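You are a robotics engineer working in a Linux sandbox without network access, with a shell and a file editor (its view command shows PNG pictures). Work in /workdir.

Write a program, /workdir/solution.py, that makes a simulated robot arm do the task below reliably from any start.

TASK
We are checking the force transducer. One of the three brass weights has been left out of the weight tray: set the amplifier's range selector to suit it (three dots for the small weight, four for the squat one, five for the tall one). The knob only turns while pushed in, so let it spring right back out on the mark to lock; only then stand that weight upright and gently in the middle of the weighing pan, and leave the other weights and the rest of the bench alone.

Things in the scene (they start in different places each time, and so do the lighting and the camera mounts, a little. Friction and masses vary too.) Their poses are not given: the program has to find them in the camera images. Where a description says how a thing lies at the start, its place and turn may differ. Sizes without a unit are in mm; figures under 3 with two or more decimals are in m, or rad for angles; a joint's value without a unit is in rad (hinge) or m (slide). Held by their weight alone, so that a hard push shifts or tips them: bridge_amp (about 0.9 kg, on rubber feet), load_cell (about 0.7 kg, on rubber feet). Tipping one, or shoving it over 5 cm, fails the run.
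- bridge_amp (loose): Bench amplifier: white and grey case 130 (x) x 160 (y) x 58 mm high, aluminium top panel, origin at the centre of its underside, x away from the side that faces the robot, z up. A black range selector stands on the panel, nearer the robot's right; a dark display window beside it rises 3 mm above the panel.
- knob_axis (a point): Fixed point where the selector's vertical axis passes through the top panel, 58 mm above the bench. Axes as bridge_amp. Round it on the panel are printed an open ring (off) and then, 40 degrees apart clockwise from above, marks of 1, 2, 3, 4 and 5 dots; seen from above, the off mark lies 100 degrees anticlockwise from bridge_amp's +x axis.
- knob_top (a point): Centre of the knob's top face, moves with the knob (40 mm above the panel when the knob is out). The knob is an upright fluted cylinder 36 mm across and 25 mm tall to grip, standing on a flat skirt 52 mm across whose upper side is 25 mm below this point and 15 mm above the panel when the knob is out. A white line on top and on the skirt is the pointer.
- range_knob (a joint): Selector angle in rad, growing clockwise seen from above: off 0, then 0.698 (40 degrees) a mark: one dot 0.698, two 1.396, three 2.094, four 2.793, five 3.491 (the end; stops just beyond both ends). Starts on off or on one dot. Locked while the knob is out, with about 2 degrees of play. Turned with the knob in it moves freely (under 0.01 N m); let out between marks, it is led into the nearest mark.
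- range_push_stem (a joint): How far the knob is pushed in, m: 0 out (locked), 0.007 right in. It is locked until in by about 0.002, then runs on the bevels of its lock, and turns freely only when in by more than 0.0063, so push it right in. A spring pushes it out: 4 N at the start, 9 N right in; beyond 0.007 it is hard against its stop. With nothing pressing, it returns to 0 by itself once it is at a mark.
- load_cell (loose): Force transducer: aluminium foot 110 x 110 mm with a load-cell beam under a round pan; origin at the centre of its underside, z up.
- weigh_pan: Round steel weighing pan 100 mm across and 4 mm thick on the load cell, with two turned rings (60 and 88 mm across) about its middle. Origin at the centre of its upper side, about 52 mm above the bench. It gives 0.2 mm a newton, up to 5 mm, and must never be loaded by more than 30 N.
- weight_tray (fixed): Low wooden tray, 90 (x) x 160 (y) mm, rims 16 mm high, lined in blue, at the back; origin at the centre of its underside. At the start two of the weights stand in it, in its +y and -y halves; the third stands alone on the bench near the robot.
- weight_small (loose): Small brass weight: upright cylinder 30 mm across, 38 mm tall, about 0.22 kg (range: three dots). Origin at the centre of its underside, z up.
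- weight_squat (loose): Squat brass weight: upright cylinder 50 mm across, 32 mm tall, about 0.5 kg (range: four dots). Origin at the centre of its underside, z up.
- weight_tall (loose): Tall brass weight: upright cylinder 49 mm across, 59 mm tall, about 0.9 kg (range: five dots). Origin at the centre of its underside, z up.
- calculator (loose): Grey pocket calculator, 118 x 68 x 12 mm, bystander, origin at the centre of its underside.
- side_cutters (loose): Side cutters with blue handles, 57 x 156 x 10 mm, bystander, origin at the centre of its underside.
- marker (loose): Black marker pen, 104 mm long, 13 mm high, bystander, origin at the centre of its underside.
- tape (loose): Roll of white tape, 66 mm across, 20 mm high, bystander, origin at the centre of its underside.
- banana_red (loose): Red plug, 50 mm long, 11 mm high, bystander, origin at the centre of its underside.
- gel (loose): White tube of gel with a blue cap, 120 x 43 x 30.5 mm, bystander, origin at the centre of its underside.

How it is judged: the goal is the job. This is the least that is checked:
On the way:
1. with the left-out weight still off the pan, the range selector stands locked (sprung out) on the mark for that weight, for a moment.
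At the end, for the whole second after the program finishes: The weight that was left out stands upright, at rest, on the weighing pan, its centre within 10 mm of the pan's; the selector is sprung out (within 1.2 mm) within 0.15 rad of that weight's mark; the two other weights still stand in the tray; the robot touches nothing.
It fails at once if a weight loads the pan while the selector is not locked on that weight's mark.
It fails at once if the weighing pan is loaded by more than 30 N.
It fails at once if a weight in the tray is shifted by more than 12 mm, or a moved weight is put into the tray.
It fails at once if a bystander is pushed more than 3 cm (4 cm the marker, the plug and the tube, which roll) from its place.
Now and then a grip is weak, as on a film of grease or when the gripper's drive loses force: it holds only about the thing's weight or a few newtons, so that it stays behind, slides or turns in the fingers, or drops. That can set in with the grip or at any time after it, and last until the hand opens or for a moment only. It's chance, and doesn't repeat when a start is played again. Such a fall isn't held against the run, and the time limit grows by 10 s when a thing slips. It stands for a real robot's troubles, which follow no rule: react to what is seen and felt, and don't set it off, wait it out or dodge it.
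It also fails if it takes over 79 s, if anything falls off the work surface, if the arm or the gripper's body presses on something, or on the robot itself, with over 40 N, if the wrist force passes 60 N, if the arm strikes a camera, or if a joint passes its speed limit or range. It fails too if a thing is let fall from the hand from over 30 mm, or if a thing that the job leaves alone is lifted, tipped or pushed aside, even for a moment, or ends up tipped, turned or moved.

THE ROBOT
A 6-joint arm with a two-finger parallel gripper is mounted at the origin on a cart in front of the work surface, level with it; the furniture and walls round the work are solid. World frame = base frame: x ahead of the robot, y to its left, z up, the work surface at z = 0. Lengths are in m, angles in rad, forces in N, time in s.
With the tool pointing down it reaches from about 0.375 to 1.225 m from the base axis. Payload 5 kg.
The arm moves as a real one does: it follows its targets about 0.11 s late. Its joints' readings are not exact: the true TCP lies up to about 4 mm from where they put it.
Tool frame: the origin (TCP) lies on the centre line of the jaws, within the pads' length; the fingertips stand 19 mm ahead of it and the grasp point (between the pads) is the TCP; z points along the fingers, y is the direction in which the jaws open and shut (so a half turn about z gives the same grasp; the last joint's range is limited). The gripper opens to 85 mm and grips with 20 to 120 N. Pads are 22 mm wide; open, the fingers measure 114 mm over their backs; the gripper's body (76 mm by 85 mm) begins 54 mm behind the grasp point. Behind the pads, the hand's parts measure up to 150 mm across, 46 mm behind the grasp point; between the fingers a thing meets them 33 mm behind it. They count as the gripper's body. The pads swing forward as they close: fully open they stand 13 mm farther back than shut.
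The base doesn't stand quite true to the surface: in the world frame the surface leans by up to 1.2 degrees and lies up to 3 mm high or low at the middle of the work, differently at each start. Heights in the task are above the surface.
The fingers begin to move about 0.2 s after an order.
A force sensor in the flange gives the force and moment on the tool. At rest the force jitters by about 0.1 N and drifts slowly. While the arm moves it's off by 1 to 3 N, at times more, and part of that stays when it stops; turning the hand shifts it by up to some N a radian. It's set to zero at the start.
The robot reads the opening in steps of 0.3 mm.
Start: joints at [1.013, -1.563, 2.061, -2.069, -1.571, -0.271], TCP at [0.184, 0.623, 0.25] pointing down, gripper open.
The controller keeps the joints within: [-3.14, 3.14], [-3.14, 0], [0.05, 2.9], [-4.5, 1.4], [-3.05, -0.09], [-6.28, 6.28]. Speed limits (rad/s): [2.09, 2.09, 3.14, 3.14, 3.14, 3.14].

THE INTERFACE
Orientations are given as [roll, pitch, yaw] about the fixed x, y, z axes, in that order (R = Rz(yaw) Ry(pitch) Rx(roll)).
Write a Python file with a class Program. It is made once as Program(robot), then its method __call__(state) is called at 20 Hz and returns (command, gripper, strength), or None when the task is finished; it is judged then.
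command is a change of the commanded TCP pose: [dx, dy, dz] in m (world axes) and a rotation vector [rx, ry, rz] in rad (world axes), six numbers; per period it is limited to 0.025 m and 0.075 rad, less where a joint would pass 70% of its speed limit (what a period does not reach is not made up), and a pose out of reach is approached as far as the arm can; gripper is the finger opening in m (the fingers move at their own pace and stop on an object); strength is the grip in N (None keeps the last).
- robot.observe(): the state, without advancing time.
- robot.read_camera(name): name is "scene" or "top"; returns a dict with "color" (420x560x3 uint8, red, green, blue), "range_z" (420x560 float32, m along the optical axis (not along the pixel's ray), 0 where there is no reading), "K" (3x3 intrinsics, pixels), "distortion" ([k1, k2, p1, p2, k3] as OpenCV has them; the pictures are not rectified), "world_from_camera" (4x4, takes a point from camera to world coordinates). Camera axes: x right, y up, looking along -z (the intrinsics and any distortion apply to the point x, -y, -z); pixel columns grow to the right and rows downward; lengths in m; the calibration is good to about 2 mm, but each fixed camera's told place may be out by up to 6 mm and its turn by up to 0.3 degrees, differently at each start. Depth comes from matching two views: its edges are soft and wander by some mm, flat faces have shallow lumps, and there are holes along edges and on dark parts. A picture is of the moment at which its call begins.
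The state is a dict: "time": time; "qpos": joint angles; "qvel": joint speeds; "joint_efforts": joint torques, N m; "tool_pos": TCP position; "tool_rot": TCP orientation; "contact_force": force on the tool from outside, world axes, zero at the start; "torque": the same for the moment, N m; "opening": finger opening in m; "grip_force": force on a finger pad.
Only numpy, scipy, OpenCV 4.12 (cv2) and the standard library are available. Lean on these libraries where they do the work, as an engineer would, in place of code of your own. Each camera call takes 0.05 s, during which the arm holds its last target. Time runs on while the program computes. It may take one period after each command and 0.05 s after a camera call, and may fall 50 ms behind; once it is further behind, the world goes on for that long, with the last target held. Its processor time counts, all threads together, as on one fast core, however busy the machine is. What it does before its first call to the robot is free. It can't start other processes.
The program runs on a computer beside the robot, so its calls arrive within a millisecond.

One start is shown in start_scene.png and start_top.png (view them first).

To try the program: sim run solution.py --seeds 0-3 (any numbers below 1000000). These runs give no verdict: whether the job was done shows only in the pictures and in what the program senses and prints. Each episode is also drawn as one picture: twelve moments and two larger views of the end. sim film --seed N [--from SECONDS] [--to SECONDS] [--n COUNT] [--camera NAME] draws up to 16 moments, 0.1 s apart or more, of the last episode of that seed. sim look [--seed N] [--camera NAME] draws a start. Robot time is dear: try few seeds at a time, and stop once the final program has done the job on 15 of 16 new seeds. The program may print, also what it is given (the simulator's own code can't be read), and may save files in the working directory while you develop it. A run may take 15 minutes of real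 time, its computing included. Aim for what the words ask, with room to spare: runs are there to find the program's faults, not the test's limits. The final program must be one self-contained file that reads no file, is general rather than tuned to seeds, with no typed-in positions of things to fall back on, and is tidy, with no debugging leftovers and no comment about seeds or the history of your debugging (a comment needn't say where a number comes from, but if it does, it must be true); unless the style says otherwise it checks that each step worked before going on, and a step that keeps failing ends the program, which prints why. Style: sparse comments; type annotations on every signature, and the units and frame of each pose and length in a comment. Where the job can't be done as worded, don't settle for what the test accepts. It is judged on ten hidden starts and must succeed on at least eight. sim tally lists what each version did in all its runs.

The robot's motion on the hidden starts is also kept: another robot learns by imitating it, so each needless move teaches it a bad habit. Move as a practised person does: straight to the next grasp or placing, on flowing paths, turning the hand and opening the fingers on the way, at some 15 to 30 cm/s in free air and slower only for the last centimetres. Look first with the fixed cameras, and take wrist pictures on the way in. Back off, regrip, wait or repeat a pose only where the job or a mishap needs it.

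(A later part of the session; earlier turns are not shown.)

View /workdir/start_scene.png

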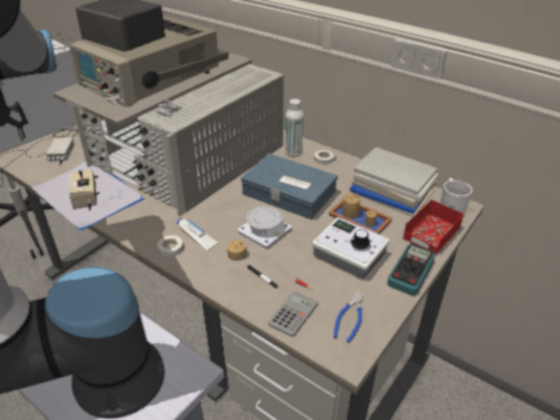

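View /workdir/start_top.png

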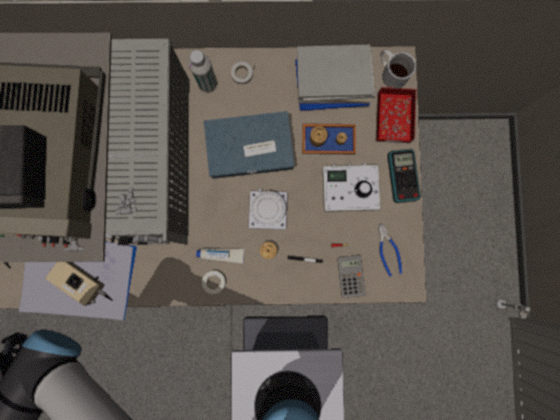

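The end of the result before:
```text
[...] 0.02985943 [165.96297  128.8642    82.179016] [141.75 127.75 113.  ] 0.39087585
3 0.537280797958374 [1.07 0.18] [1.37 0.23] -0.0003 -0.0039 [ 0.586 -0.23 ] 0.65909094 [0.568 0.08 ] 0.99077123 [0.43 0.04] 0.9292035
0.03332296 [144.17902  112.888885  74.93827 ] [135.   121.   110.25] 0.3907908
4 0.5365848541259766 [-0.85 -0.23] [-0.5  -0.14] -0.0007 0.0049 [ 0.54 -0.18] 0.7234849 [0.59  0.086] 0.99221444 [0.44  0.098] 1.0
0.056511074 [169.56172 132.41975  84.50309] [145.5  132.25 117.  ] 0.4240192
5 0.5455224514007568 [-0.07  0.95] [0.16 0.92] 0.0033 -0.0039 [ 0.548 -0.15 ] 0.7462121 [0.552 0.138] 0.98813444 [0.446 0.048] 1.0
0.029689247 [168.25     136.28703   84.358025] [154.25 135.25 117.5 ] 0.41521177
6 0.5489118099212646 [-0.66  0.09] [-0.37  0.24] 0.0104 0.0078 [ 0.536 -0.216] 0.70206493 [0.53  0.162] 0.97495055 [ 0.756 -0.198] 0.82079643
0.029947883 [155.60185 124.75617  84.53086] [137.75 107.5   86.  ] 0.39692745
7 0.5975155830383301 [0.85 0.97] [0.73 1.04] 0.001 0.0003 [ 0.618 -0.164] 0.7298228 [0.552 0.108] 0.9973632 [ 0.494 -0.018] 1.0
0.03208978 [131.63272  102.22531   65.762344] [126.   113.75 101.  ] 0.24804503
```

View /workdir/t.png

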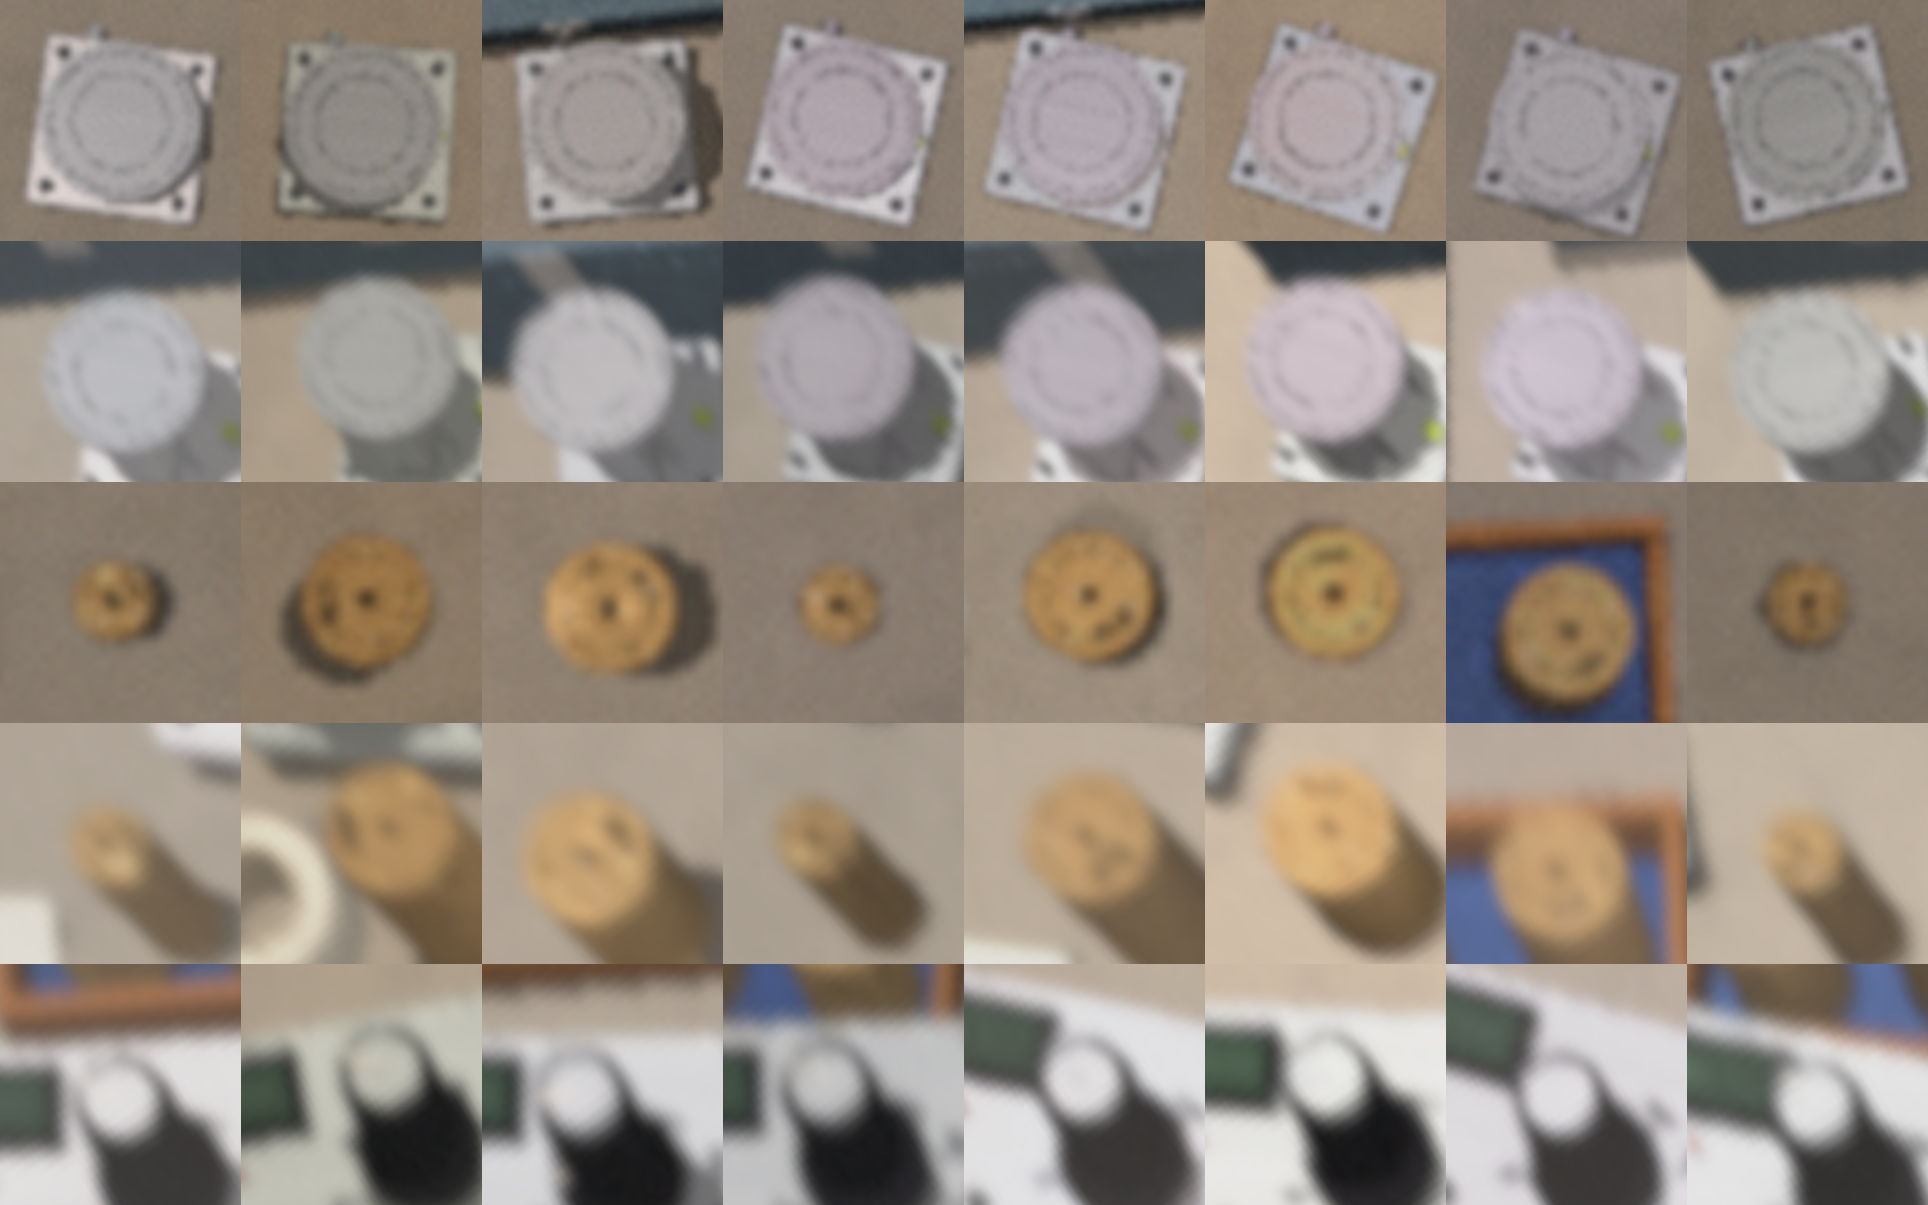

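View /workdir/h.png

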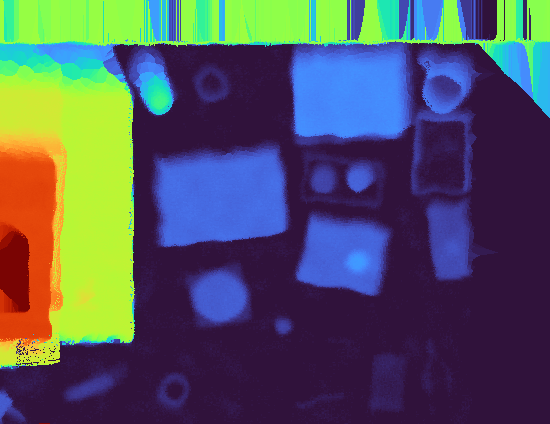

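```bash
cd /workdir; cat > part1.py <<'E'
"""Set the amplifier's range for the weight that is out of its tray, then stand that weight on the pan.

Lengths are in m, angles in rad, forces in N and times in s. "World" is the robot's base frame. A "spot" is a
place on the bench, given as the world (x, y) of that point of the surface; a "height" is measured from the surface.
"""
from __future__ import annotations

from collections.abc import Generator
from dataclasses import dataclass
from typing import Any

import cv2
import numpy as np
from scipy import ndimage
from scipy.spatial.transform import Rotation

Array = np.ndarray
Command = tuple[Array, float, float]  # pose change (m and rad, world), opening (m), grip (N)
Steps = Generator[Command, None, Any]

PANEL_H, SKIRT_H, KNOB_H, PAN_H = 0.058, 0.073, 0.098, 0.052  # heights, m
KNOB_R, CAP_R, PAN_R = 0.018, 0.0145, 0.050  # radii of the knob, its bright cap and the pan, m
STROKE = 0.007  # the knob's travel, m
OFF_BEARING, MARK_STEP = np.radians(100), np.radians(40)  # off mark from the amplifier's +x, and mark to mark, rad

CELL = 0.002  # side of a cell of the height map, m
MAP_LOW, MAP_SHAPE = np.array([0.28, -0.50]), (340, 550)  # its first spot (m, world) and its cells along x and y
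PIXEL = 0.0005  # side of a pixel of a rectified patch, m


class Failure(Exception):
    """A step did not work and cannot be made good."""


@dataclass(frozen=True)
class Weight:
    name: str
    radius: float  # m
    height: float  # m
    load: float  # nominal, N
    dots: int


WEIGHTS = (Weight("small", 0.015, 0.038, 2.2, 3), Weight("squat", 0.025, 0.032, 4.9, 4),
           Weight("tall", 0.0245, 0.059, 8.8, 5))


def heading(angle: float | Array) -> Array:
    """Unit vectors (x, y) at angles in rad from +x."""
    return np.stack([np.cos(angle), np.sin(angle)], axis=-1)


def wrap(angle: float | Array, period: float = 2 * np.pi) -> float | Array:
    return (angle + period / 2) % period - period / 2


def ring(inner: float, outer: float, pitch: float = CELL) -> Array:
    """Averaging kernel between two radii, on a grid of the given pitch (all m)."""
    n = int(np.ceil(outer / pitch))
    radius = np.hypot(*np.mgrid[-n:n + 1, -n:n + 1]) * pitch
    kernel = ((radius >= inner) & (radius <= outer)).astype(np.float32)
    return kernel / kernel.sum()


def ring_mean(image: Array, inner: float, outer: float, pitch: float = CELL) -> Array:
    return cv2.filter2D(image.astype(np.float32), -1, ring(inner, outer, pitch))


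def warmth(color: Array) -> Array:
    """Log of red over blue, which shading leaves alone."""
    return np.log((color[..., 0].clip(0) + 4) / (color[..., 2].clip(0) + 4))


@dataclass(frozen=True)
class Plane:
    """The bench surface z = slope . (x, y) + level, in m, world."""

    slope: Array
    level: float

    @classmethod
    def fit(cls, points: Array) -> Plane:
        """Trimmed fit to those points (m, world) that lie near z = 0."""
        cells = (points[:, :2] - MAP_LOW) / CELL
        near = points[(cells > 0).all(1) & (cells < MAP_SHAPE).all(1) & (np.abs(points[:, 2]) < 0.03)]
        if len(near) < 500:
            raise Failure("the bench is not in view")
        near = near[::1 + len(near) // 6000]
        design, solution = np.c_[near[:, :2], np.ones(len(near))], np.array([0, 0, np.median(near[:, 2])])
        for tolerance in (0.015, 0.008, 0.005, 0.004, 0.004):
            keep = np.abs(near[:, 2] - design @ solution) < tolerance
            solution = np.linalg.lstsq(design[keep], near[keep, 2], rcond=None)[0]
        return cls(solution[:2], float(solution[2]))

    @property
    def normal(self) -> Array:
        return np.r_[-self.slope, 1] / np.sqrt(1 + self.slope @ self.slope)

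    def point(self, spot: Array, height: float) -> Array:
        """The points (m, world) at a height over spots."""
        return np.concatenate([spot, (spot @ self.slope + self.level)[..., None]], axis=-1) + height * self.normal

    def split(self, points: Array) -> tuple[Array, Array]:
        """Spots and heights of points (m, world)."""
        height = points @ self.normal - self.level * self.normal[2]
        return points[..., :2] - height[..., None] * self.normal[:2], height


class View:
    """The mean of a few frames of one fixed camera, and the bench as that camera places it."""

    def __init__(self, frames: list[dict[str, Array]], bench: Plane | None = None) -> None:
        self.color = sum(frame["color"].astype(np.float32) for frame in frames) / len(frames)
        self.depths = [frame["range_z"] for frame in frames]
        self.K, self.distortion = frames[0]["K"], frames[0]["distortion"]
        pose = frames[0]["world_from_camera"]
        self.axes, self.origin = pose[:3, :3] * [1, -1, -1], pose[:3, 3]  # OpenCV's camera frame in the world, m
        self.bench = bench or Plane.fit(self.cloud(3)[0])

    def cloud(self, stride: int = 1) -> tuple[Array, Array]:
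        """Points (m, world) and colours of the pixels that have a depth."""
        depths = np.array([depth[::stride, ::stride] for depth in self.depths])
        depth = depths.sum(0) / np.maximum((depths > 0).sum(0), 1)
        rows, cols = np.nonzero((depth > 0) & (depth < 2.0))
        pixels = np.c_[cols, rows].astype(np.float32)[:, None] * stride
        rays = cv2.undistortPoints(pixels, self.K, self.distortion)[:, 0]
        z = depth[rows, cols, None]
        return np.c_[rays * z, z] @ self.axes.T + self.origin, self.color[rows * stride, cols * stride]

    def sample(self, spots: Array, height: float) -> Array:
        """Colours seen at a height over a 2-D array of spots."""
        local = (self.bench.point(spots, height) - self.origin) @ self.axes
        rays = local[..., :2] / local[..., 2:]
        r2 = (rays * rays).sum(-1, keepdims=True)
        k1, k2, _, _, k3 = self.distortion
        pixels = rays * (1 + r2 * (k1 + r2 * (k2 + r2 * k3))) * np.diag(self.K)[:2] + self.K[:2, 2]
        return cv2.remap(self.color, pixels.astype(np.float32), None, cv2.INTER_CUBIC)

    def patch(self, spot: Array, height: float, half: float) -> Array:
        """Rectified picture reaching `half` (m) either way from a spot; rows run along +x, columns along +y."""
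        n = round(half / PIXEL)
        return self.sample(spot + np.dstack(np.mgrid[-n:n + 1, -n:n + 1]) * PIXEL, height)


class HeightMap:
    """Heights (m) and colours of the bench and what stands on it, cell by cell."""

    def __init__(self, view: View) -> None:
        points, colors = view.cloud()
        spots, heights = view.bench.split(points)
        cells = np.round((spots - MAP_LOW) / CELL).astype(int)
        inside = np.flatnonzero((cells >= 0).all(1) & (cells < MAP_SHAPE).all(1) & (heights > -0.02))
        inside = inside[np.argsort(heights[inside])]
        source = np.full(MAP_SHAPE, -1)
        source[cells[inside, 0], cells[inside, 1]] = inside
        gap, nearest = ndimage.distance_transform_edt(source < 0, return_indices=True)
        source = source[tuple(nearest)]
        self.height = cv2.medianBlur(np.where(gap < 4, heights[source], 0).astype(np.float32), 3)
        self.color = colors[source]
        self.spots = MAP_LOW + np.dstack(np.indices(MAP_SHAPE)) * CELL
        self.warmth = warmth(self.color)
        self.warmth -= np.median(self.warmth[(gap < 4) & (np.abs(self.height) < 0.004)])

    def peak(self, score: Array, least: float, what: str) -> Array:
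        """The spot with the best score."""
        score = cv2.GaussianBlur(score, (0, 0), 1.5)
        if score.max() < least:
            raise Failure(f"cannot find {what}")
        return self.spots[np.unravel_index(score.argmax(), MAP_SHAPE)]

    def heights_at(self, spots: Array) -> Array:
        return ndimage.map_coordinates(self.height, np.moveaxis((spots - MAP_LOW) / CELL, -1, 0), order=0)


def best_shift(score: Array, reach: float) -> Array:
    """Shift (x, y in m, world) from the middle of a patch to its best score no farther than `reach` each way."""
    middle, n = len(score) // 2, round(reach / PIXEL)
    window = score[middle - n:middle + n + 1, middle - n:middle + n + 1]
    return (np.array(np.unravel_index(window.argmax(), window.shape)) - n) * PIXEL


def disc_shift(image: Array, radius: float, reach: float) -> Array:
    """Shift (m, world) from the middle of a patch to the centre of a bright disc of a radius in m."""
    gradient = np.array(np.gradient(cv2.GaussianBlur(image, (0, 0), 2)))
    size = np.hypot(*gradient)
    gradient /= size + 0.3 * size.max()
    rim = ring(radius - 0.001, radius + 0.001, PIXEL)
    outward = (np.indices(rim.shape) - len(rim) // 2).astype(np.float32)
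    return best_shift(-sum(cv2.filter2D(g, -1, rim * o) for g, o in zip(gradient, outward)), reach)


def centre_knob(view: View, spot: Array, reach: float) -> Array:
    """The spot of the knob's axis, looked for within `reach` (m) of a spot."""
    return spot + disc_shift(view.patch(spot, KNOB_H, KNOB_R + reach).mean(2), CAP_R, reach)


def find_knob(view: View, bench: HeightMap) -> Array:
    """The spot of the knob's axis: a dark-rimmed boss on the panel."""
    score = (ring_mean(np.abs(bench.height - KNOB_H) < 0.015, 0, 0.012)
             * ring_mean(np.abs(bench.height - PANEL_H) < 0.012, 0.030, 0.038)
             * ring_mean(bench.color.mean(2) < 90, 0.017, 0.025))
    return centre_knob(view, bench.peak(score, 0.2, "the range selector"), 0.010)


def find_amplifier_yaw(bench: HeightMap, knob: Array) -> float:
    """Bearing (rad, world) of the amplifier's +x axis; `knob` is a spot."""
    raised = (bench.height > PANEL_H - 0.012) & (np.linalg.norm(bench.spots - knob, axis=2) < 0.16)
    labels, _ = ndimage.label(cv2.morphologyEx(raised.astype(np.uint8), cv2.MORPH_OPEN, np.ones((15, 15), np.uint8)))
    case = labels == labels[tuple(np.round((knob - MAP_LOW) / CELL).astype(int))]
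    centre, _, angle = cv2.minAreaRect(bench.spots[case].astype(np.float32))
    sides = np.radians(angle) + np.arange(4) * np.pi / 2
    right = sides[np.argmax(heading(sides) @ (knob - centre))]
    return float(wrap(right + np.pi / 2))


def pointer_contrast(view: View, knob: Array, yaw: float) -> Array:
    """For each mark, how much brighter the skirt is there than to either side, as a share of the cap's brightness.

    `knob` is a spot and `yaw` the amplifier's bearing (rad, world).
    """
    bearings = yaw + OFF_BEARING - np.radians(np.arange(-30, 231, 2))
    rim = knob + np.linspace(0.020, 0.024, 5)[:, None, None] * heading(bearings)
    profile = view.sample(rim, SKIRT_H).mean((0, 2)) / np.median(view.patch(knob, KNOB_H, 0.006))
    ridge = profile - np.maximum(np.roll(profile, 8), np.roll(profile, -8))
    return ndimage.maximum_filter1d(ridge, 9)[15::20][:6]


def find_pan(view: View, bench: HeightMap) -> Array:
    """The spot of the pan's middle: a grey disc that stands free, centred on its turned rings."""
    score = (ring_mean((np.abs(bench.height - PAN_H) < 0.009) & (np.abs(bench.warmth) < 0.4), 0, PAN_R - 0.004)
             * ring_mean(bench.height < 0.040, PAN_R + 0.006, PAN_R + 0.014))
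    spot = bench.peak(score, 0.5, "the weighing pan")
    grey = view.patch(spot, PAN_H, PAN_R + 0.008).mean(2)
    grooves = (cv2.GaussianBlur(grey, (0, 0), 6) - grey).clip(-6, 6)
    return spot + best_shift(sum(ring_mean(grooves, r - 0.001, r + 0.001, PIXEL) for r in (0.030, 0.044)), 0.006)


def find_brass(bench: HeightMap) -> Array:
    """Cells of the one brass thing that does not stand on the tray's blue lining."""
    brass = (bench.warmth > 0.25) & (bench.color[..., 1] > 0.66 * bench.color[..., 0]) & (bench.height > 0.012)
    brass = cv2.morphologyEx(brass.astype(np.uint8), cv2.MORPH_CLOSE, np.ones((3, 3), np.uint8))
    labels, _ = ndimage.label(cv2.morphologyEx(brass, cv2.MORPH_OPEN, np.ones((5, 5), np.uint8)))
    lining = ring_mean((bench.warmth < -0.7) & (bench.height < 0.025), 0, 0.045)
    sizes = np.bincount(labels.ravel()) * CELL ** 2
    found = []
    for label in np.flatnonzero((sizes > 3e-4) & (sizes < 3.6e-3)):
        cells = labels == label
        if lining[cells].mean() < 0.12 and np.median(bench.height[cells]) < 0.125:
            found.append(cells)
    if not found:
        raise Failure("cannot find the weight that was left out")
    return max(found, key=lambda cells: np.median(bench.warmth[cells]))


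def identify(bench: HeightMap, cells: Array) -> Weight:
    """The weight whose radius and height fit the cells best."""
    radius, height = np.sqrt(cells.sum() / np.pi) * CELL, np.percentile(bench.height[cells], 75)
    return min(WEIGHTS, key=lambda w: np.hypot(2 * (w.radius - radius), w.height - height))


def centre_weight(view: View, spot: Array, weight: Weight, top: float) -> Array:
    """The spot of a standing weight's axis, near a spot; `top` is the height of its upper face."""
    return spot + disc_shift(warmth(view.patch(spot, top, weight.radius + 0.012)), weight.radius, 0.008)
E
cat > tp.py <<'E'
from part1 import *
import pickle,time,glob,sys
np.set_printoptions(precision=4,suppress=True,linewidth=200)
rows=[]
def mk(v,spot,h,half,rs):
    im=cv2.resize(v.patch(spot,h,half),(241,241),interpolation=cv2.INTER_CUBIC).clip(0,255).astype('u1')[::-1,::-1,::-1].copy()
    for r in rs:
        for a in np.arange(0,6.28,.39): cv2.circle(im,tuple((120+r/half*120*heading(a)).round().astype(int).tolist()),1,(0,0,255),-1)
    return im
for fn in sys.argv[1:]:
    d=pickle.load(open(fn,'rb'));t=time.process_time()
    T,S=View(d['top']),View(d['scene'][:2]);t1=time.process_time()-t
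    B=HeightMap(T);t2=time.process_time()-t
    k=find_knob(T,B);ks=centre_knob(S,k,.022);yaw=find_amplifier_yaw(B,k);pc=pointer_contrast(T,k,yaw)
    pan=find_pan(T,B);c=find_brass(B);w=identify(B,c);ws=centre_weight(T,B.spots[c].mean(0),w,w.height)
    print(fn,np.round([t1,t2,time.process_time()-t],2),k,(ks-k)*1e3,round(np.degrees(yaw)),pc.round(2),w.name,np.sqrt(c.sum()/np.pi).round(1)*2,np.percentile(B.height[c],75).round(3),(ws-B.spots[c].mean(0))*1e3)
    rows.append(np.vstack([mk(T,pan,PAN_H,.07,[.03,.05]),mk(T,ws,w.height,.04,[w.radius]),mk(T,k,KNOB_H,.03,[CAP_R]),mk(T,k,SKIRT_H,.04,[.026]),mk(S,ks,KNOB_H,.03,[CAP_R])]))
cv2.imwrite('t.png',np.hstack(rows[:8]))
E
python3 tp.py data/s?.pkl
```

View /workdir/t.png

```text
data/s0.pkl [0.05 0.4  0.94] [ 0.5485 -0.1645] [-6.5 -2.5] 0 [ 0.01  0.27 -0.    0.01  0.   -0.06] small 15.0 0.032 [-1. -2.]
data/s1.pkl [0.02 0.29 0.84] [ 0.542 -0.225] [ 3. -9.] 11 [-0.01  0.36  0.01 -0.02  0.03 -0.06] tall 24.8 0.058 [-1. -1.]
data/s2.pkl [0.02 0.26 0.83] [ 0.595  -0.1985] [-5.  6.] 0 [ 0.23  0.01 -0.05  0.02 -0.06 -0.06] squat 24.8 0.03 [-0.5 -1.5]
data/s3.pkl [0.02 0.2  0.79] [ 0.5845 -0.2295] [-1.   4.5] 0 [ 0.02  0.17 -0.03 -0.06  0.01 -0.04] small 14.8 0.033 [-1.  -1.5]
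data/s4.pkl [0.02 0.21 0.81] [ 0.539  -0.1795] [ 0.5 -0.5] -15 [-0.01  0.18  0.01  0.02 -0.03 -0.01] tall 25.4 0.056 [-1. -3.]
data/s5.pkl [0.02 0.23 0.82] [ 0.5465 -0.1505] [ 2.5 -0.5] -2 [ 0.17 -0.01 -0.06 -0.01  0.01 -0.  ] squat 23.8 0.03 [0. 0.]
data/s6.pkl [0.02 0.22 0.8 ] [ 0.534  -0.2145] [-4.   0.5] -16 [-0.09 -0.03 -0.02  0.04 -0.02 -0.01] small 14.2 0.037 [-1. -2.]
data/s7.pkl [0.02 0.19 0.79] [ 0.618  -0.1645] [-9.5 -2.5] -8 [ 0.02  0.16 -0.05  0.01 -0.04 -0.01] small 15.0 0.031 [-2.  0.]
```

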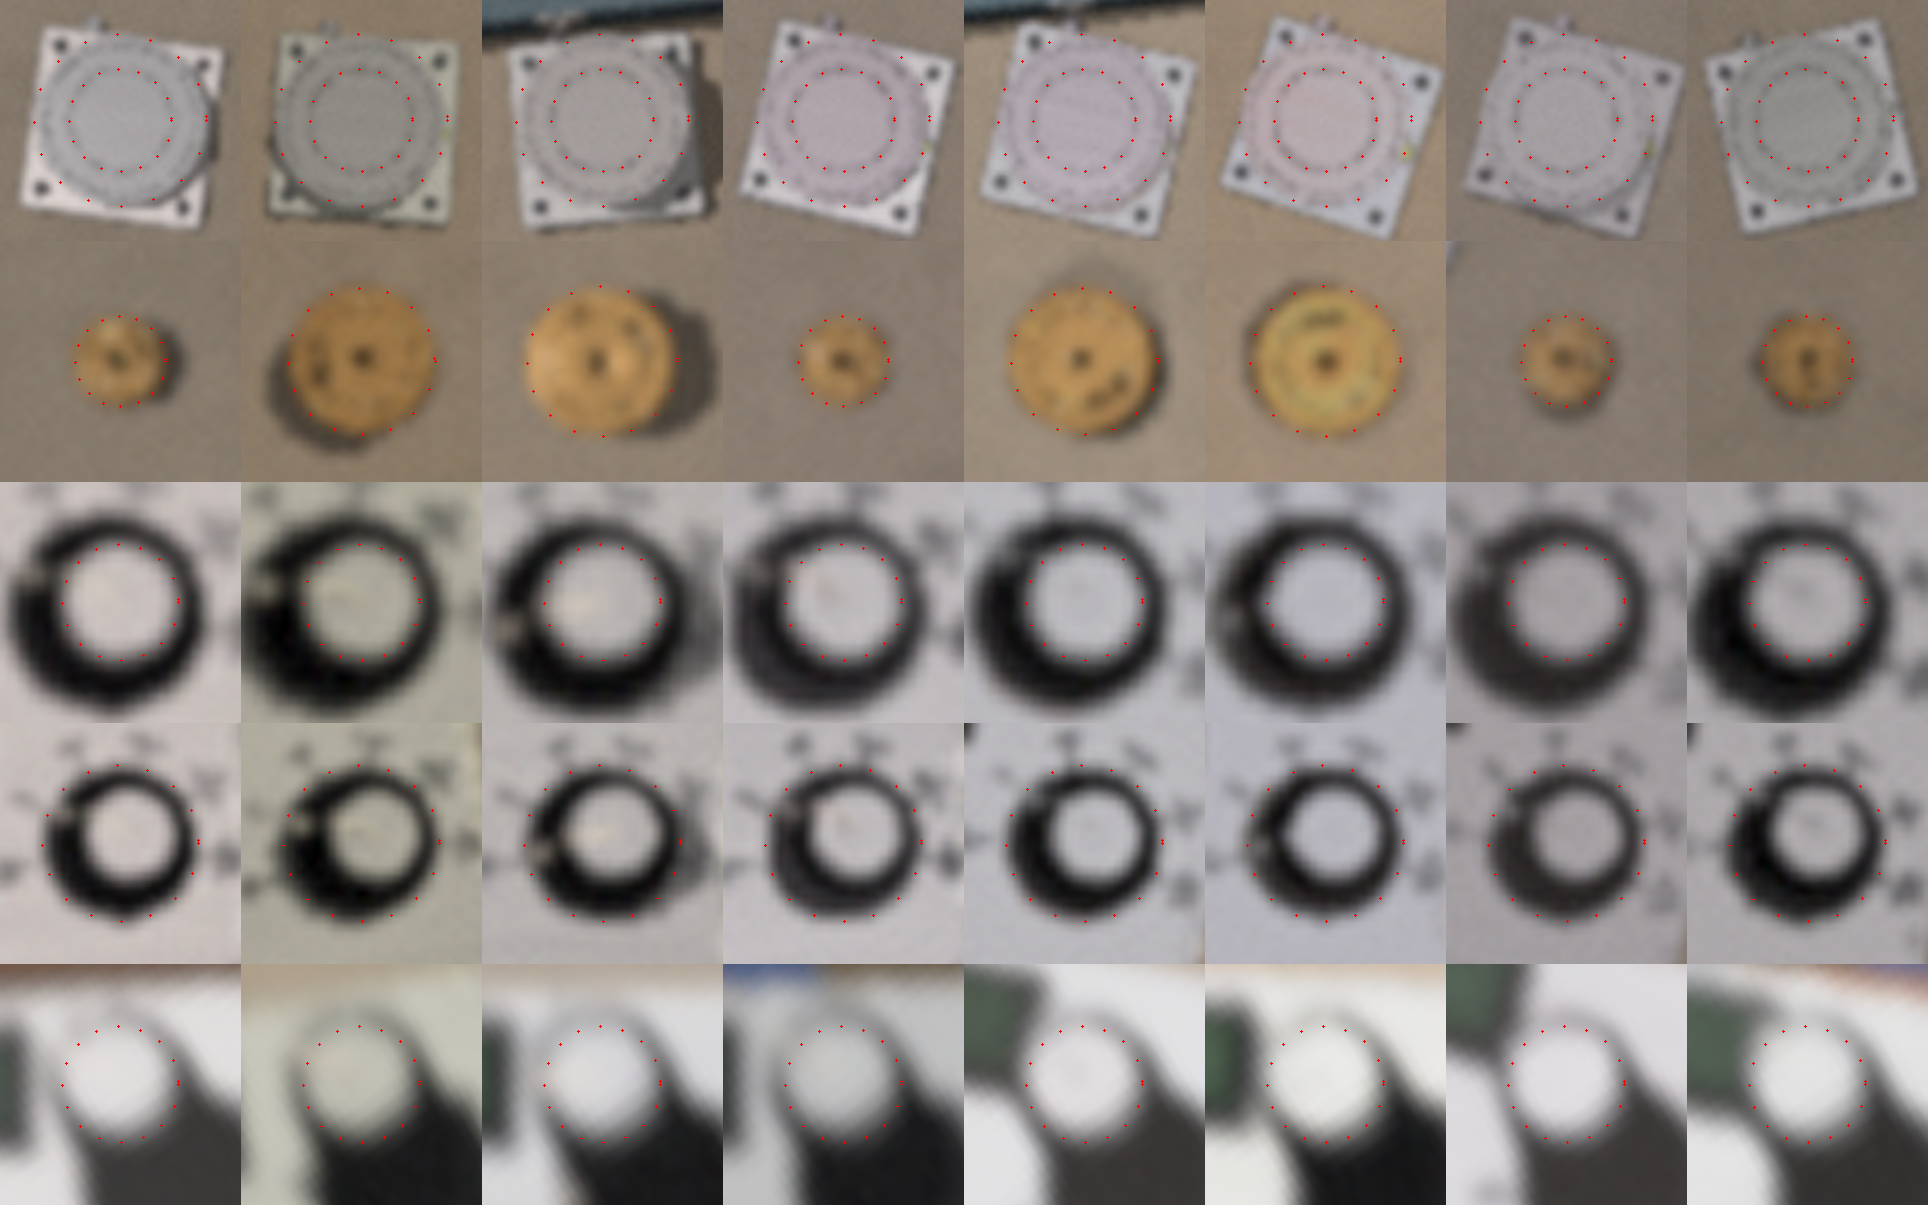

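```bash
cd /workdir; cat > tq.py <<'E'
from part1 import *
import pickle,sys
rows=[]
for fn in sys.argv[1:]:
    d=pickle.load(open(fn,'rb'))
    T=View(d['top']);B=HeightMap(T);k=find_knob(T,B);yaw=find_amplifier_yaw(B,k)
    b=yaw+OFF_BEARING-np.radians(np.arange(-30,231,1))
    r=np.arange(.004,.034,.0005)
    im=T.sample(k+r[:,None,None]*heading(b),SKIRT_H)
    ref=np.median(T.patch(k,KNOB_H,.006))
    prof=im.mean(2)[(r>.013)&(r<.027)].min(0)/ref
    im=cv2.resize((im*1.3).clip(0,255).astype('u1'),None,fx=3,fy=2)[...,::-1]
    pl=np.full((120,im.shape[1],3),255,'u1')
    for m in range(6): cv2.line(pl,(90+120*m,0),(90+120*m,120),(0,200,0))
    cv2.polylines(pl,[np.c_[np.arange(len(b))*3,119-prof*200].astype('i4')],False,(0,0,255),2)
    rows.append(np.vstack([im,pl]))
n=(len(rows)+1)//2;rows+=[rows[0]*0]*(2*n-len(rows))
cv2.imwrite('t.png',np.hstack([np.vstack(rows[:n]),np.vstack(rows[n:])]))
E
python3 tq.py data/s?.pkl
python3 - <<'E'
import cProfile,pickle,pstats
from part1 import *
d=pickle.load(open('data/s0.pkl','rb'))
def f():
    T,S=View(d['top']),View(d['scene'][:2]);B=HeightMap(T)
    k=find_knob(T,B);ks=centre_knob(S,k,.022);yaw=find_amplifier_yaw(B,k);pc=pointer_contrast(T,k,yaw)
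    pan=find_pan(T,B);c=find_brass(B);w=identify(B,c);ws=centre_weight(T,B.spots[c].mean(0),w,w.height)
cProfile.run('f()','/tmp/p');pstats.Stats('/tmp/p').sort_stats('tottime').print_stats(10)
E
```

View /workdir/t.png

```text
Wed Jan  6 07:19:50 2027    /tmp/p

         2285 function calls (2283 primitive calls) in 0.494 seconds

   Ordered by: internal time
   List reduced from 215 to 10 due to restriction <10>

   ncalls  tottime  percall  cumtime  percall filename:lineno(function)
       14    0.343    0.024    0.343    0.024 {filter2D}
       68    0.019    0.000    0.019    0.000 {method 'reduce' of 'numpy.ufunc' objects}
        3    0.019    0.006    0.019    0.006 {undistortPoints}
        3    0.018    0.006    0.047    0.016 /workdir/part1.py:120(cloud)
        1    0.012    0.012    0.080    0.080 /workdir/part1.py:148(__init__)
        1    0.008    0.008    0.008    0.008 {built-in method scipy.ndimage._nd_image.euclidean_feature_transform}
        6    0.006    0.001    0.006    0.001 {GaussianBlur}
       78    0.006    0.000    0.006    0.000 {method 'astype' of 'numpy.ndarray' objects}
        6    0.005    0.001    0.013    0.002 /workdir/part1.py:130(sample)
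```

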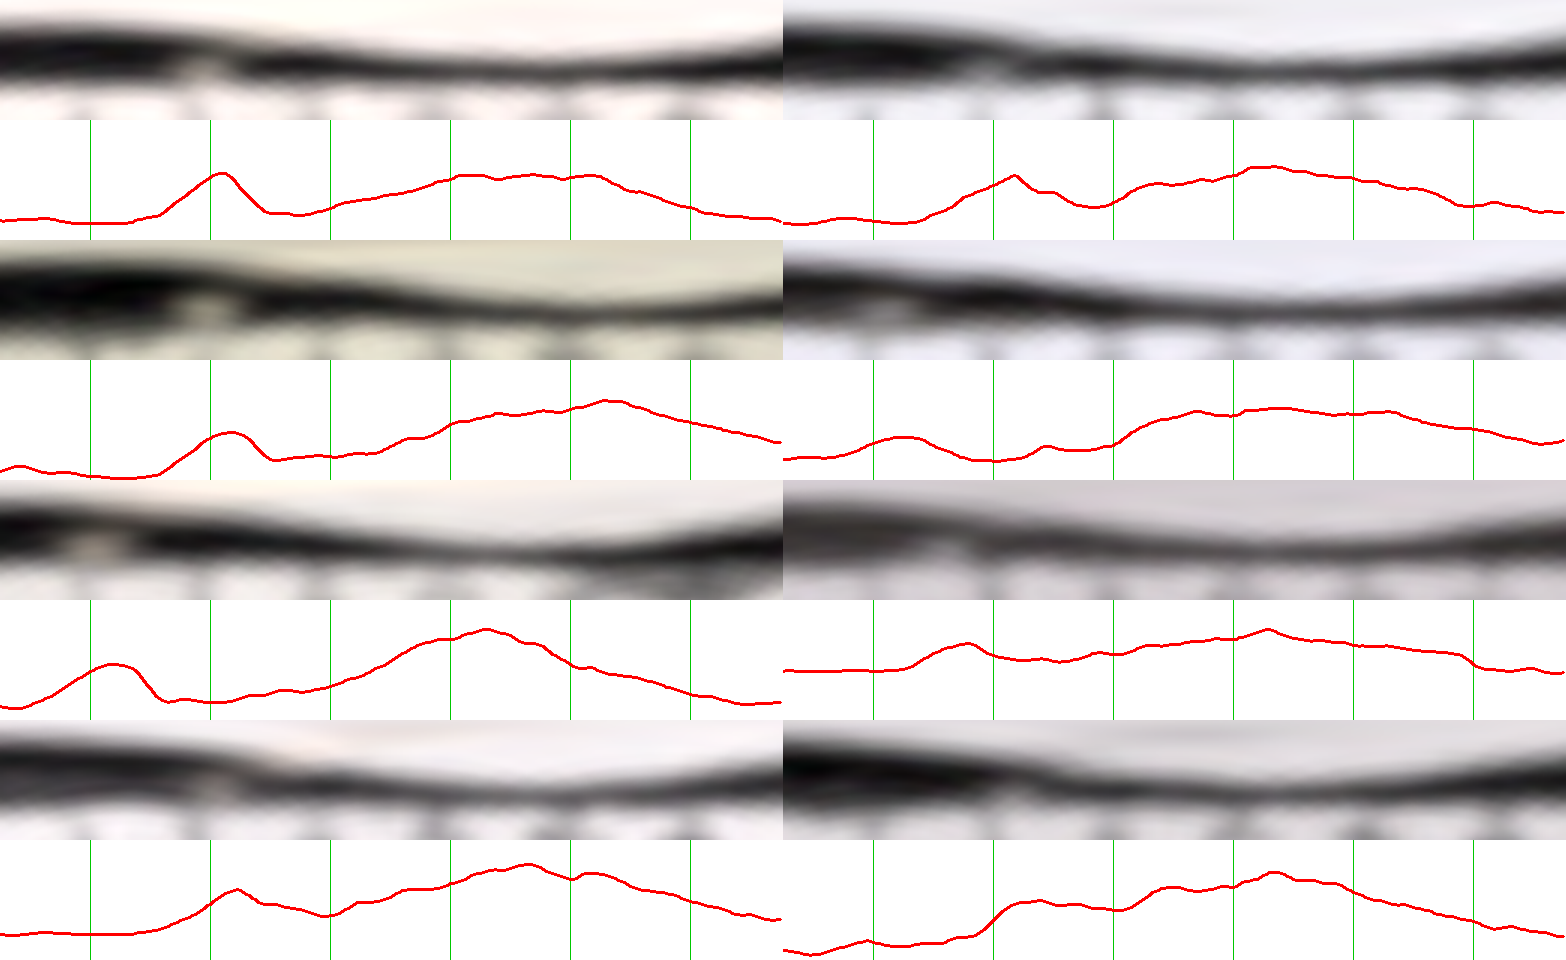

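```bash
cd /workdir; python3 - <<'E'
s=open('part1.py').read()
s=s.replace("from scipy import ndimage\n","from scipy import ndimage, signal\n")
s=s.replace("return cv2.filter2D(image.astype(np.float32), -1, ring(inner, outer, pitch))",'return signal.fftconvolve(image.astype(np.float32), ring(inner, outer, pitch), "same")')
s=s.replace('best_shift(-sum(cv2.filter2D(g, -1, rim * o) for g, o in zip(gradient, outward)), reach)','best_shift(sum(signal.fftconvolve(g, rim * o, "same") for g, o in zip(gradient, outward)), reach)')
s=s.replace("return kernel / kernel.sum()","return kernel / kernel.sum()")
a=s.index("def find_amplifier_yaw");b=s.index("def pointer_contrast")
s=s[:a]+'''def find_amplifier_yaw(view: View, bench: HeightMap, knob: Array) -> float:
    """Bearing (rad, world) of the amplifier's +x axis, from the straight edges of its panel; `knob` is a spot."""
    raised = (bench.height > PANEL_H - 0.012) & (np.linalg.norm(bench.spots - knob, axis=2) < 0.15)
    labels, _ = ndimage.label(cv2.morphologyEx(raised.astype(np.uint8), cv2.MORPH_OPEN, np.ones((15, 15), np.uint8)))
    case = labels == labels[tuple(np.round((knob - MAP_LOW) / CELL).astype(int))]
    box = ndimage.find_objects(cv2.dilate(case.astype(np.uint8), np.ones((11, 11), np.uint8)))[0]
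    spots = bench.spots[box]
    dx, dy = np.gradient(cv2.GaussianBlur(view.sample(spots, PANEL_H).mean(2), (0, 0), 1.5))
    edges = (dx + 1j * dy)[(ndimage.distance_transform_edt(~case[box]) < 4)
                           & (np.linalg.norm(spots - knob, axis=2) > 0.034)]
    sides = np.angle(np.sum(edges ** 4 / (np.abs(edges) ** 2 + 1))) / 4 + np.arange(4) * np.pi / 2
    right = sides[np.argmax(heading(sides) @ (knob - bench.spots[case].mean(0)))]
    return float(wrap(right + np.pi / 2))


'''+s[b:]
open('part1.py','w').write(s)
E
sed -i 's/find_amplifier_yaw(B/find_amplifier_yaw(T,B/' tp.py tq.py; python3 tp.py data/s?.pkl
cat > part2.py <<'E'


DT = 0.05
TIP = 0.019
def tip_reach(opening):
    return TIP-0.013*(opening/0.085)**2.5

def tool_rotation(up, yaw):
    tilt=Rotation.from_rotvec(np.cross([0,0,1],up))
    return tilt*Rotation.from_euler("xyz",[np.pi,0,yaw])

def sweep(start,end,up,rise,fall,top):
    a,d=start+rise*up,end+fall*up
    b=a+up*max(top-a[2],0) if rise else a+(d-a)*[.4,.4,0]+up*max(top-a[2],0)
    c=d+up*max(top-d[2],.02)
    t=np.linspace(0,1,120)[:,None]
    curve=(1-t)**3*a+3*t*(1-t)**2*b+3*t*t*(1-t)*c+t**3*d
    return np.vstack([np.linspace(start,a,15)[:-1],curve,np.linspace(d,end,15)[1:]])

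def timed(path,speed=.3,accel=.7,v0=0,v1=0):
    path=path[np.r_[True,np.linalg.norm(np.diff(path,axis=0),axis=1)>1e-7]]
    ds=np.linalg.norm(np.diff(path,axis=0),axis=1)
    tang=np.diff(path,axis=0)/ds[:,None]
    curv=np.linalg.norm(np.diff(tang,axis=0),axis=1)/((ds[1:]+ds[:-1])/2)
    v=np.r_[v0,np.minimum(speed,np.sqrt(accel/(curv+1e-9))),v1]
    for i in range(len(ds)): v[i+1]=min(v[i+1],np.sqrt(v[i]**2+2*accel*ds[i]))
    for i in reversed(range(len(ds))): v[i]=min(v[i],np.sqrt(v[i+1]**2+2*accel*ds[i]))
    t=np.r_[0,np.cumsum(2*ds/(v[1:]+v[:-1]))]
    tt=np.linspace(0,t[-1],int(np.ceil(t[-1]/DT))+1)[1:]
    return np.stack([np.interp(tt,t,path[:,k]) for k in range(3)],1)

class Program:
    def __init__(self,robot):
        self.robot=robot;self.steps=self.run();self.phase='';self.extra={}
    def __call__(self,state):
        self.state=state
        try: return next(self.steps)
        except StopIteration: return None
    def look(self,name,n,bench=None):
        return View([self.robot.read_camera(name) for _ in range(n)],bench)
    def step(self,pos=None,rot=None):
        pos=self.pos if pos is None else pos; rot=self.rot if rot is None else rot
        ch=np.r_[pos-self.pos,(rot*self.rot.inv()).as_rotvec()]
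        self.pos,self.rot=pos,rot
        yield ch,self.opening,self.grip
    def wait(self,t):
        for _ in range(round(t/DT)): yield from self.step()
    def follow(self,pts,rot):
        r0=self.rot;turn=(rot*r0.inv()).as_rotvec()
        for i,p in enumerate(pts,1):
            u=min(1,i/(.85*len(pts)));u=u*u*(3-2*u)
            yield from self.step(p,Rotation.from_rotvec(turn*u)*r0)
    def run(self):
        self.pos=self.state['tool_pos'].copy();self.rot=Rotation.from_euler('xyz',self.state['tool_rot']);self.opening=.085;self.grip=20
        T=self.look('top',4);S=self.look('scene',2);B=HeightMap(T)
        k=find_knob(T,B);ks=centre_knob(S,k,.022);yaw=find_amplifier_yaw(T,B,k);pc=pointer_contrast(T,k,yaw)
        pan=find_pan(T,B);c=find_brass(B);w=identify(B,c);ws=centre_weight(T,B.spots[c].mean(0),w,w.height)
        mark=int(np.argmax(pc[:2]))
        pl=Plane((T.bench.slope+S.bench.slope)/2,(T.bench.level+S.bench.level)/2)
        mid=(k+pan+ws)/3;pl=Plane(pl.slope,pl.level-.7*pl.point(mid,0)[2]);up=pl.normal
        k0=(k+ks)/2
        print(w.name,mark,'top',k,'scene',ks)
        hy=0.
        self.phase='go';self.opening=.062
        end=pl.point(k0,SKIRT_H+.012+tip_reach(.05))
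        yield from self.follow(timed(sweep(self.pos,end,up,0,.03,.30)),tool_rotation(up,hy))
        self.phase='settle';yield from self.wait(.3)
        self.phase='centre';bias=self.state['contact_force'].copy()
        Y=self.rot.as_matrix()[:,1]
        while self.state['opening']>.0415:
            self.opening=max(.040,self.opening-.0012)
            f=(self.state['contact_force']-bias)@Y
            yield from self.step(self.pos+Y*np.clip((f-np.clip(f,-.7,.7))*.0004,-.0015,.0015))
        self.phase='push'
        for _ in range(80):
            F=self.state['contact_force']-bias;f=F@Y
            if F@up>14: break
            yield from self.step(self.pos-up*.0006+Y*np.clip((f-np.clip(f,-1.5,1.5))*.0001,-.0005,.0005))
        self.phase='hold';yield from self.wait(.3)
        self.phase='grip';self.opening=.03
        def comply(want=15):
            F=self.state['contact_force']-bias;fz=F@up;L=F-fz*up;n=np.linalg.norm(L)
            return L*max(0,1-2/max(n,1e-6))*.00004+up*np.clip((fz-want)*.00002,-.0003,.0003)
        for _ in range(14): yield from self.step(self.pos+comply())
        print('grip',self.pos-pl.point(k0,SKIRT_H-STROKE))
        self.phase='turn';ang=(w.dots-mark)*MARK_STEP;n=int(ang/.04)
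        for i in range(1,n+1):
            u=i/n;u=u*u*(3-2*u)
            yield from self.step(self.pos+comply(),tool_rotation(up,hy-ang*u))
        self.phase='hold';yield from self.wait(.3)
        off=self.state['tool_pos']-pl.point(k,SKIRT_H-STROKE+tip_reach(.036));print('off',off,'vs mean',off[:2]+k-k0)
        self.phase='rise'
        for i in range(6): yield from self.step(self.pos+up*.001)
        self.opening=2*w.radius+.025
        yield from self.wait(.4)
        self.phase='toweight'
        end=pl.point(ws,max(.006,w.height-.034)+tip_reach(2*w.radius))+off
        yield from self.follow(timed(sweep(self.pos,end,up,.03,.035,.17)),tool_rotation(up,np.pi/2*-1))
        self.phase='close';self.opening=0;self.grip=60
        yield from self.step()
        self.look('top',4);self.look('scene',4)
        yield from self.wait(.8)
        self.phase='lift'
        end=self.pos-pl.point(ws,0)+pl.point(pan,PAN_H+.015)
        yield from self.follow(timed(sweep(self.pos,end,up,.06,.005,end[2]+.02),.25),self.rot)
        yield from self.wait(.2);self.look('scene',2);self.look('top',2)
        self.phase='lower';bias=self.state['contact_force'].copy()
        for _ in range(50):
            if (self.state['contact_force']-bias)@up>2:break
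            yield from self.step(self.pos-up*.00075)
        self.phase='hold';yield from self.wait(.3)
        self.phase='open';self.opening=2*w.radius+.025
        yield from self.wait(.7)
        self.phase='away'
        yield from self.follow(timed(np.linspace(self.pos,self.pos+up*.08,30)),self.rot)
        yield from self.wait(.2);self.look('scene',2);self.look('top',2)
E
cat > logger.py <<'E'


import pickle as _pk, time as _tm, os as _os
_Inner=Program
class _Robot:
    def __init__(s,r): s.r=r; s.frames=[]; s.t=0
    def observe(s): return s.r.observe()
    def read_camera(s,n):
        f=s.r.read_camera(n); s.frames.append((s.t,n,f)); return f
class Program:
    def __init__(s,robot):
        s.r=_Robot(robot); s.p=_Inner(s.r); s.log=[]
        s.fn='/workdir/data/r%d_%d.pkl'%(int(_tm.time())%10**6,_os.getpid()); print(s.fn)
        s.f=open(s.fn,'wb'); s.n=0
    def __call__(s,st):
        s.r.t=st['time']; out=s.p(st)
        g=s.p.steps; names=[]
        while g is not None and hasattr(g,'gi_code'):
            names.append(g.gi_code.co_name); g=g.gi_yieldfrom
        _pk.dump((dict(st,phase=getattr(s.p,'phase','/'.join(names[1:-1])),cpos=s.p.pos,crot=s.p.rot.as_rotvec(),copen=s.p.opening),s.r.frames[s.n:]),s.f); s.f.flush(); s.n=len(s.r.frames)
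        return out
E
cat > lg.py <<'E'
import pickle,sys,numpy as np
from scipy.spatial.transform import Rotation as R
def load(fn):
    L=[];F=[]
    with open(fn,'rb') as f:
        while True:
            try: a,b=pickle.load(f)
            except Exception: break
            L.append(a);F+=b
    return L,F
if __name__=='__main__':
    L,F=load(sys.argv[1]);a,b=float(sys.argv[2]),float(sys.argv[3]);st=int(sys.argv[4]) if len(sys.argv)>4 else 1
    f=lambda v,m=1,p=1,w=6:' '.join(f'{x*m:{w}.{p}f}' for x in v)
    for s in L[::st]:
        if a<=s['time']<=b: print(f"{s['time']:5.2f} {s['phase'][-22:]:9s} p {f(s['tool_pos'],1e3)} c-p {f(s['cpos']-s['tool_pos'],1e3,1,5)} yaw {s['tool_rot'][2]:5.2f} F {f(s['contact_force'],1,1,5)} M {f(s['torque'],1,2,5)} o {s['opening']*1e3:4.1f}/{s['copen']*1e3:2.0f} g {s['grip_force']:.0f}")
E
cat part1.py part2.py logger.py > dbg.py; sim run dbg.py --seeds 1; ls pics
```

```text
data/s0.pkl [0.07 0.37 0.62] [ 0.5485 -0.1645] [-6.5 -2.5] 3 [ 0.    0.27 -0.    0.01  0.   -0.06] small 15.0 0.032 [-1. -2.]
data/s1.pkl [0.02 0.26 0.5 ] [ 0.542 -0.225] [ 3. -9.] 11 [-0.01  0.35  0.02 -0.03  0.03 -0.06] tall 24.8 0.058 [-1. -1.]
data/s2.pkl [0.02 0.22 0.5 ] [ 0.595  -0.1985] [-5.  6.] 1 [ 0.24  0.   -0.04  0.01 -0.06 -0.07] squat 24.8 0.03 [-0.5 -1.5]
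data/s3.pkl [0.02 0.21 0.49] [ 0.5845 -0.2295] [-1.   4.5] 1 [ 0.01  0.18 -0.03 -0.06  0.02 -0.05] small 14.8 0.033 [-1.  -1.5]
data/s4.pkl [0.02 0.23 0.5 ] [ 0.539  -0.1795] [ 0.5 -0.5] -14 [-0.01  0.18  0.01  0.02 -0.03 -0.02] tall 25.4 0.056 [-1. -3.]
data/s5.pkl [0.02 0.2  0.48] [ 0.5465 -0.1505] [ 2.5 -0.5] -3 [ 0.17 -0.   -0.06  0.    0.01 -0.  ] squat 23.8 0.03 [0. 0.]
data/s6.pkl [0.02 0.21 0.49] [ 0.534  -0.2145] [-4.   0.5] -18 [-0.11 -0.02 -0.02  0.04 -0.01 -0.01] small 14.2 0.037 [-1. -2.]
data/s7.pkl [0.02 0.2  0.48] [ 0.618  -0.1645] [-9.5 -2.5] -12 [ 0.02  0.16 -0.01  0.04 -0.04 -0.01] small 15.0 0.031 [-2.  0.]
seed 1: ran (22.19 s, 0.09 s of it while the program computed)
  peaks (forces smoothed over 0.04 s; joint_speed as a share of its limit): {'wrist_N': 39.15, 'joint_speed': 0.39}
  printed:
    /workdir/data/r220041_1076.pkl
    tall 1 top [ 0.542 -0.225] scene [ 0.545 -0.234]
    grip [-0.00100864  0.00091978  0.01752244]
    off [ 0.00770563 -0.00066091  0.00090203] vs mean [0.00620563 0.00383909]
seed 1 drawn, picture: /workdir/pics/film_9_1.png
1 run
film_9_1.png
```

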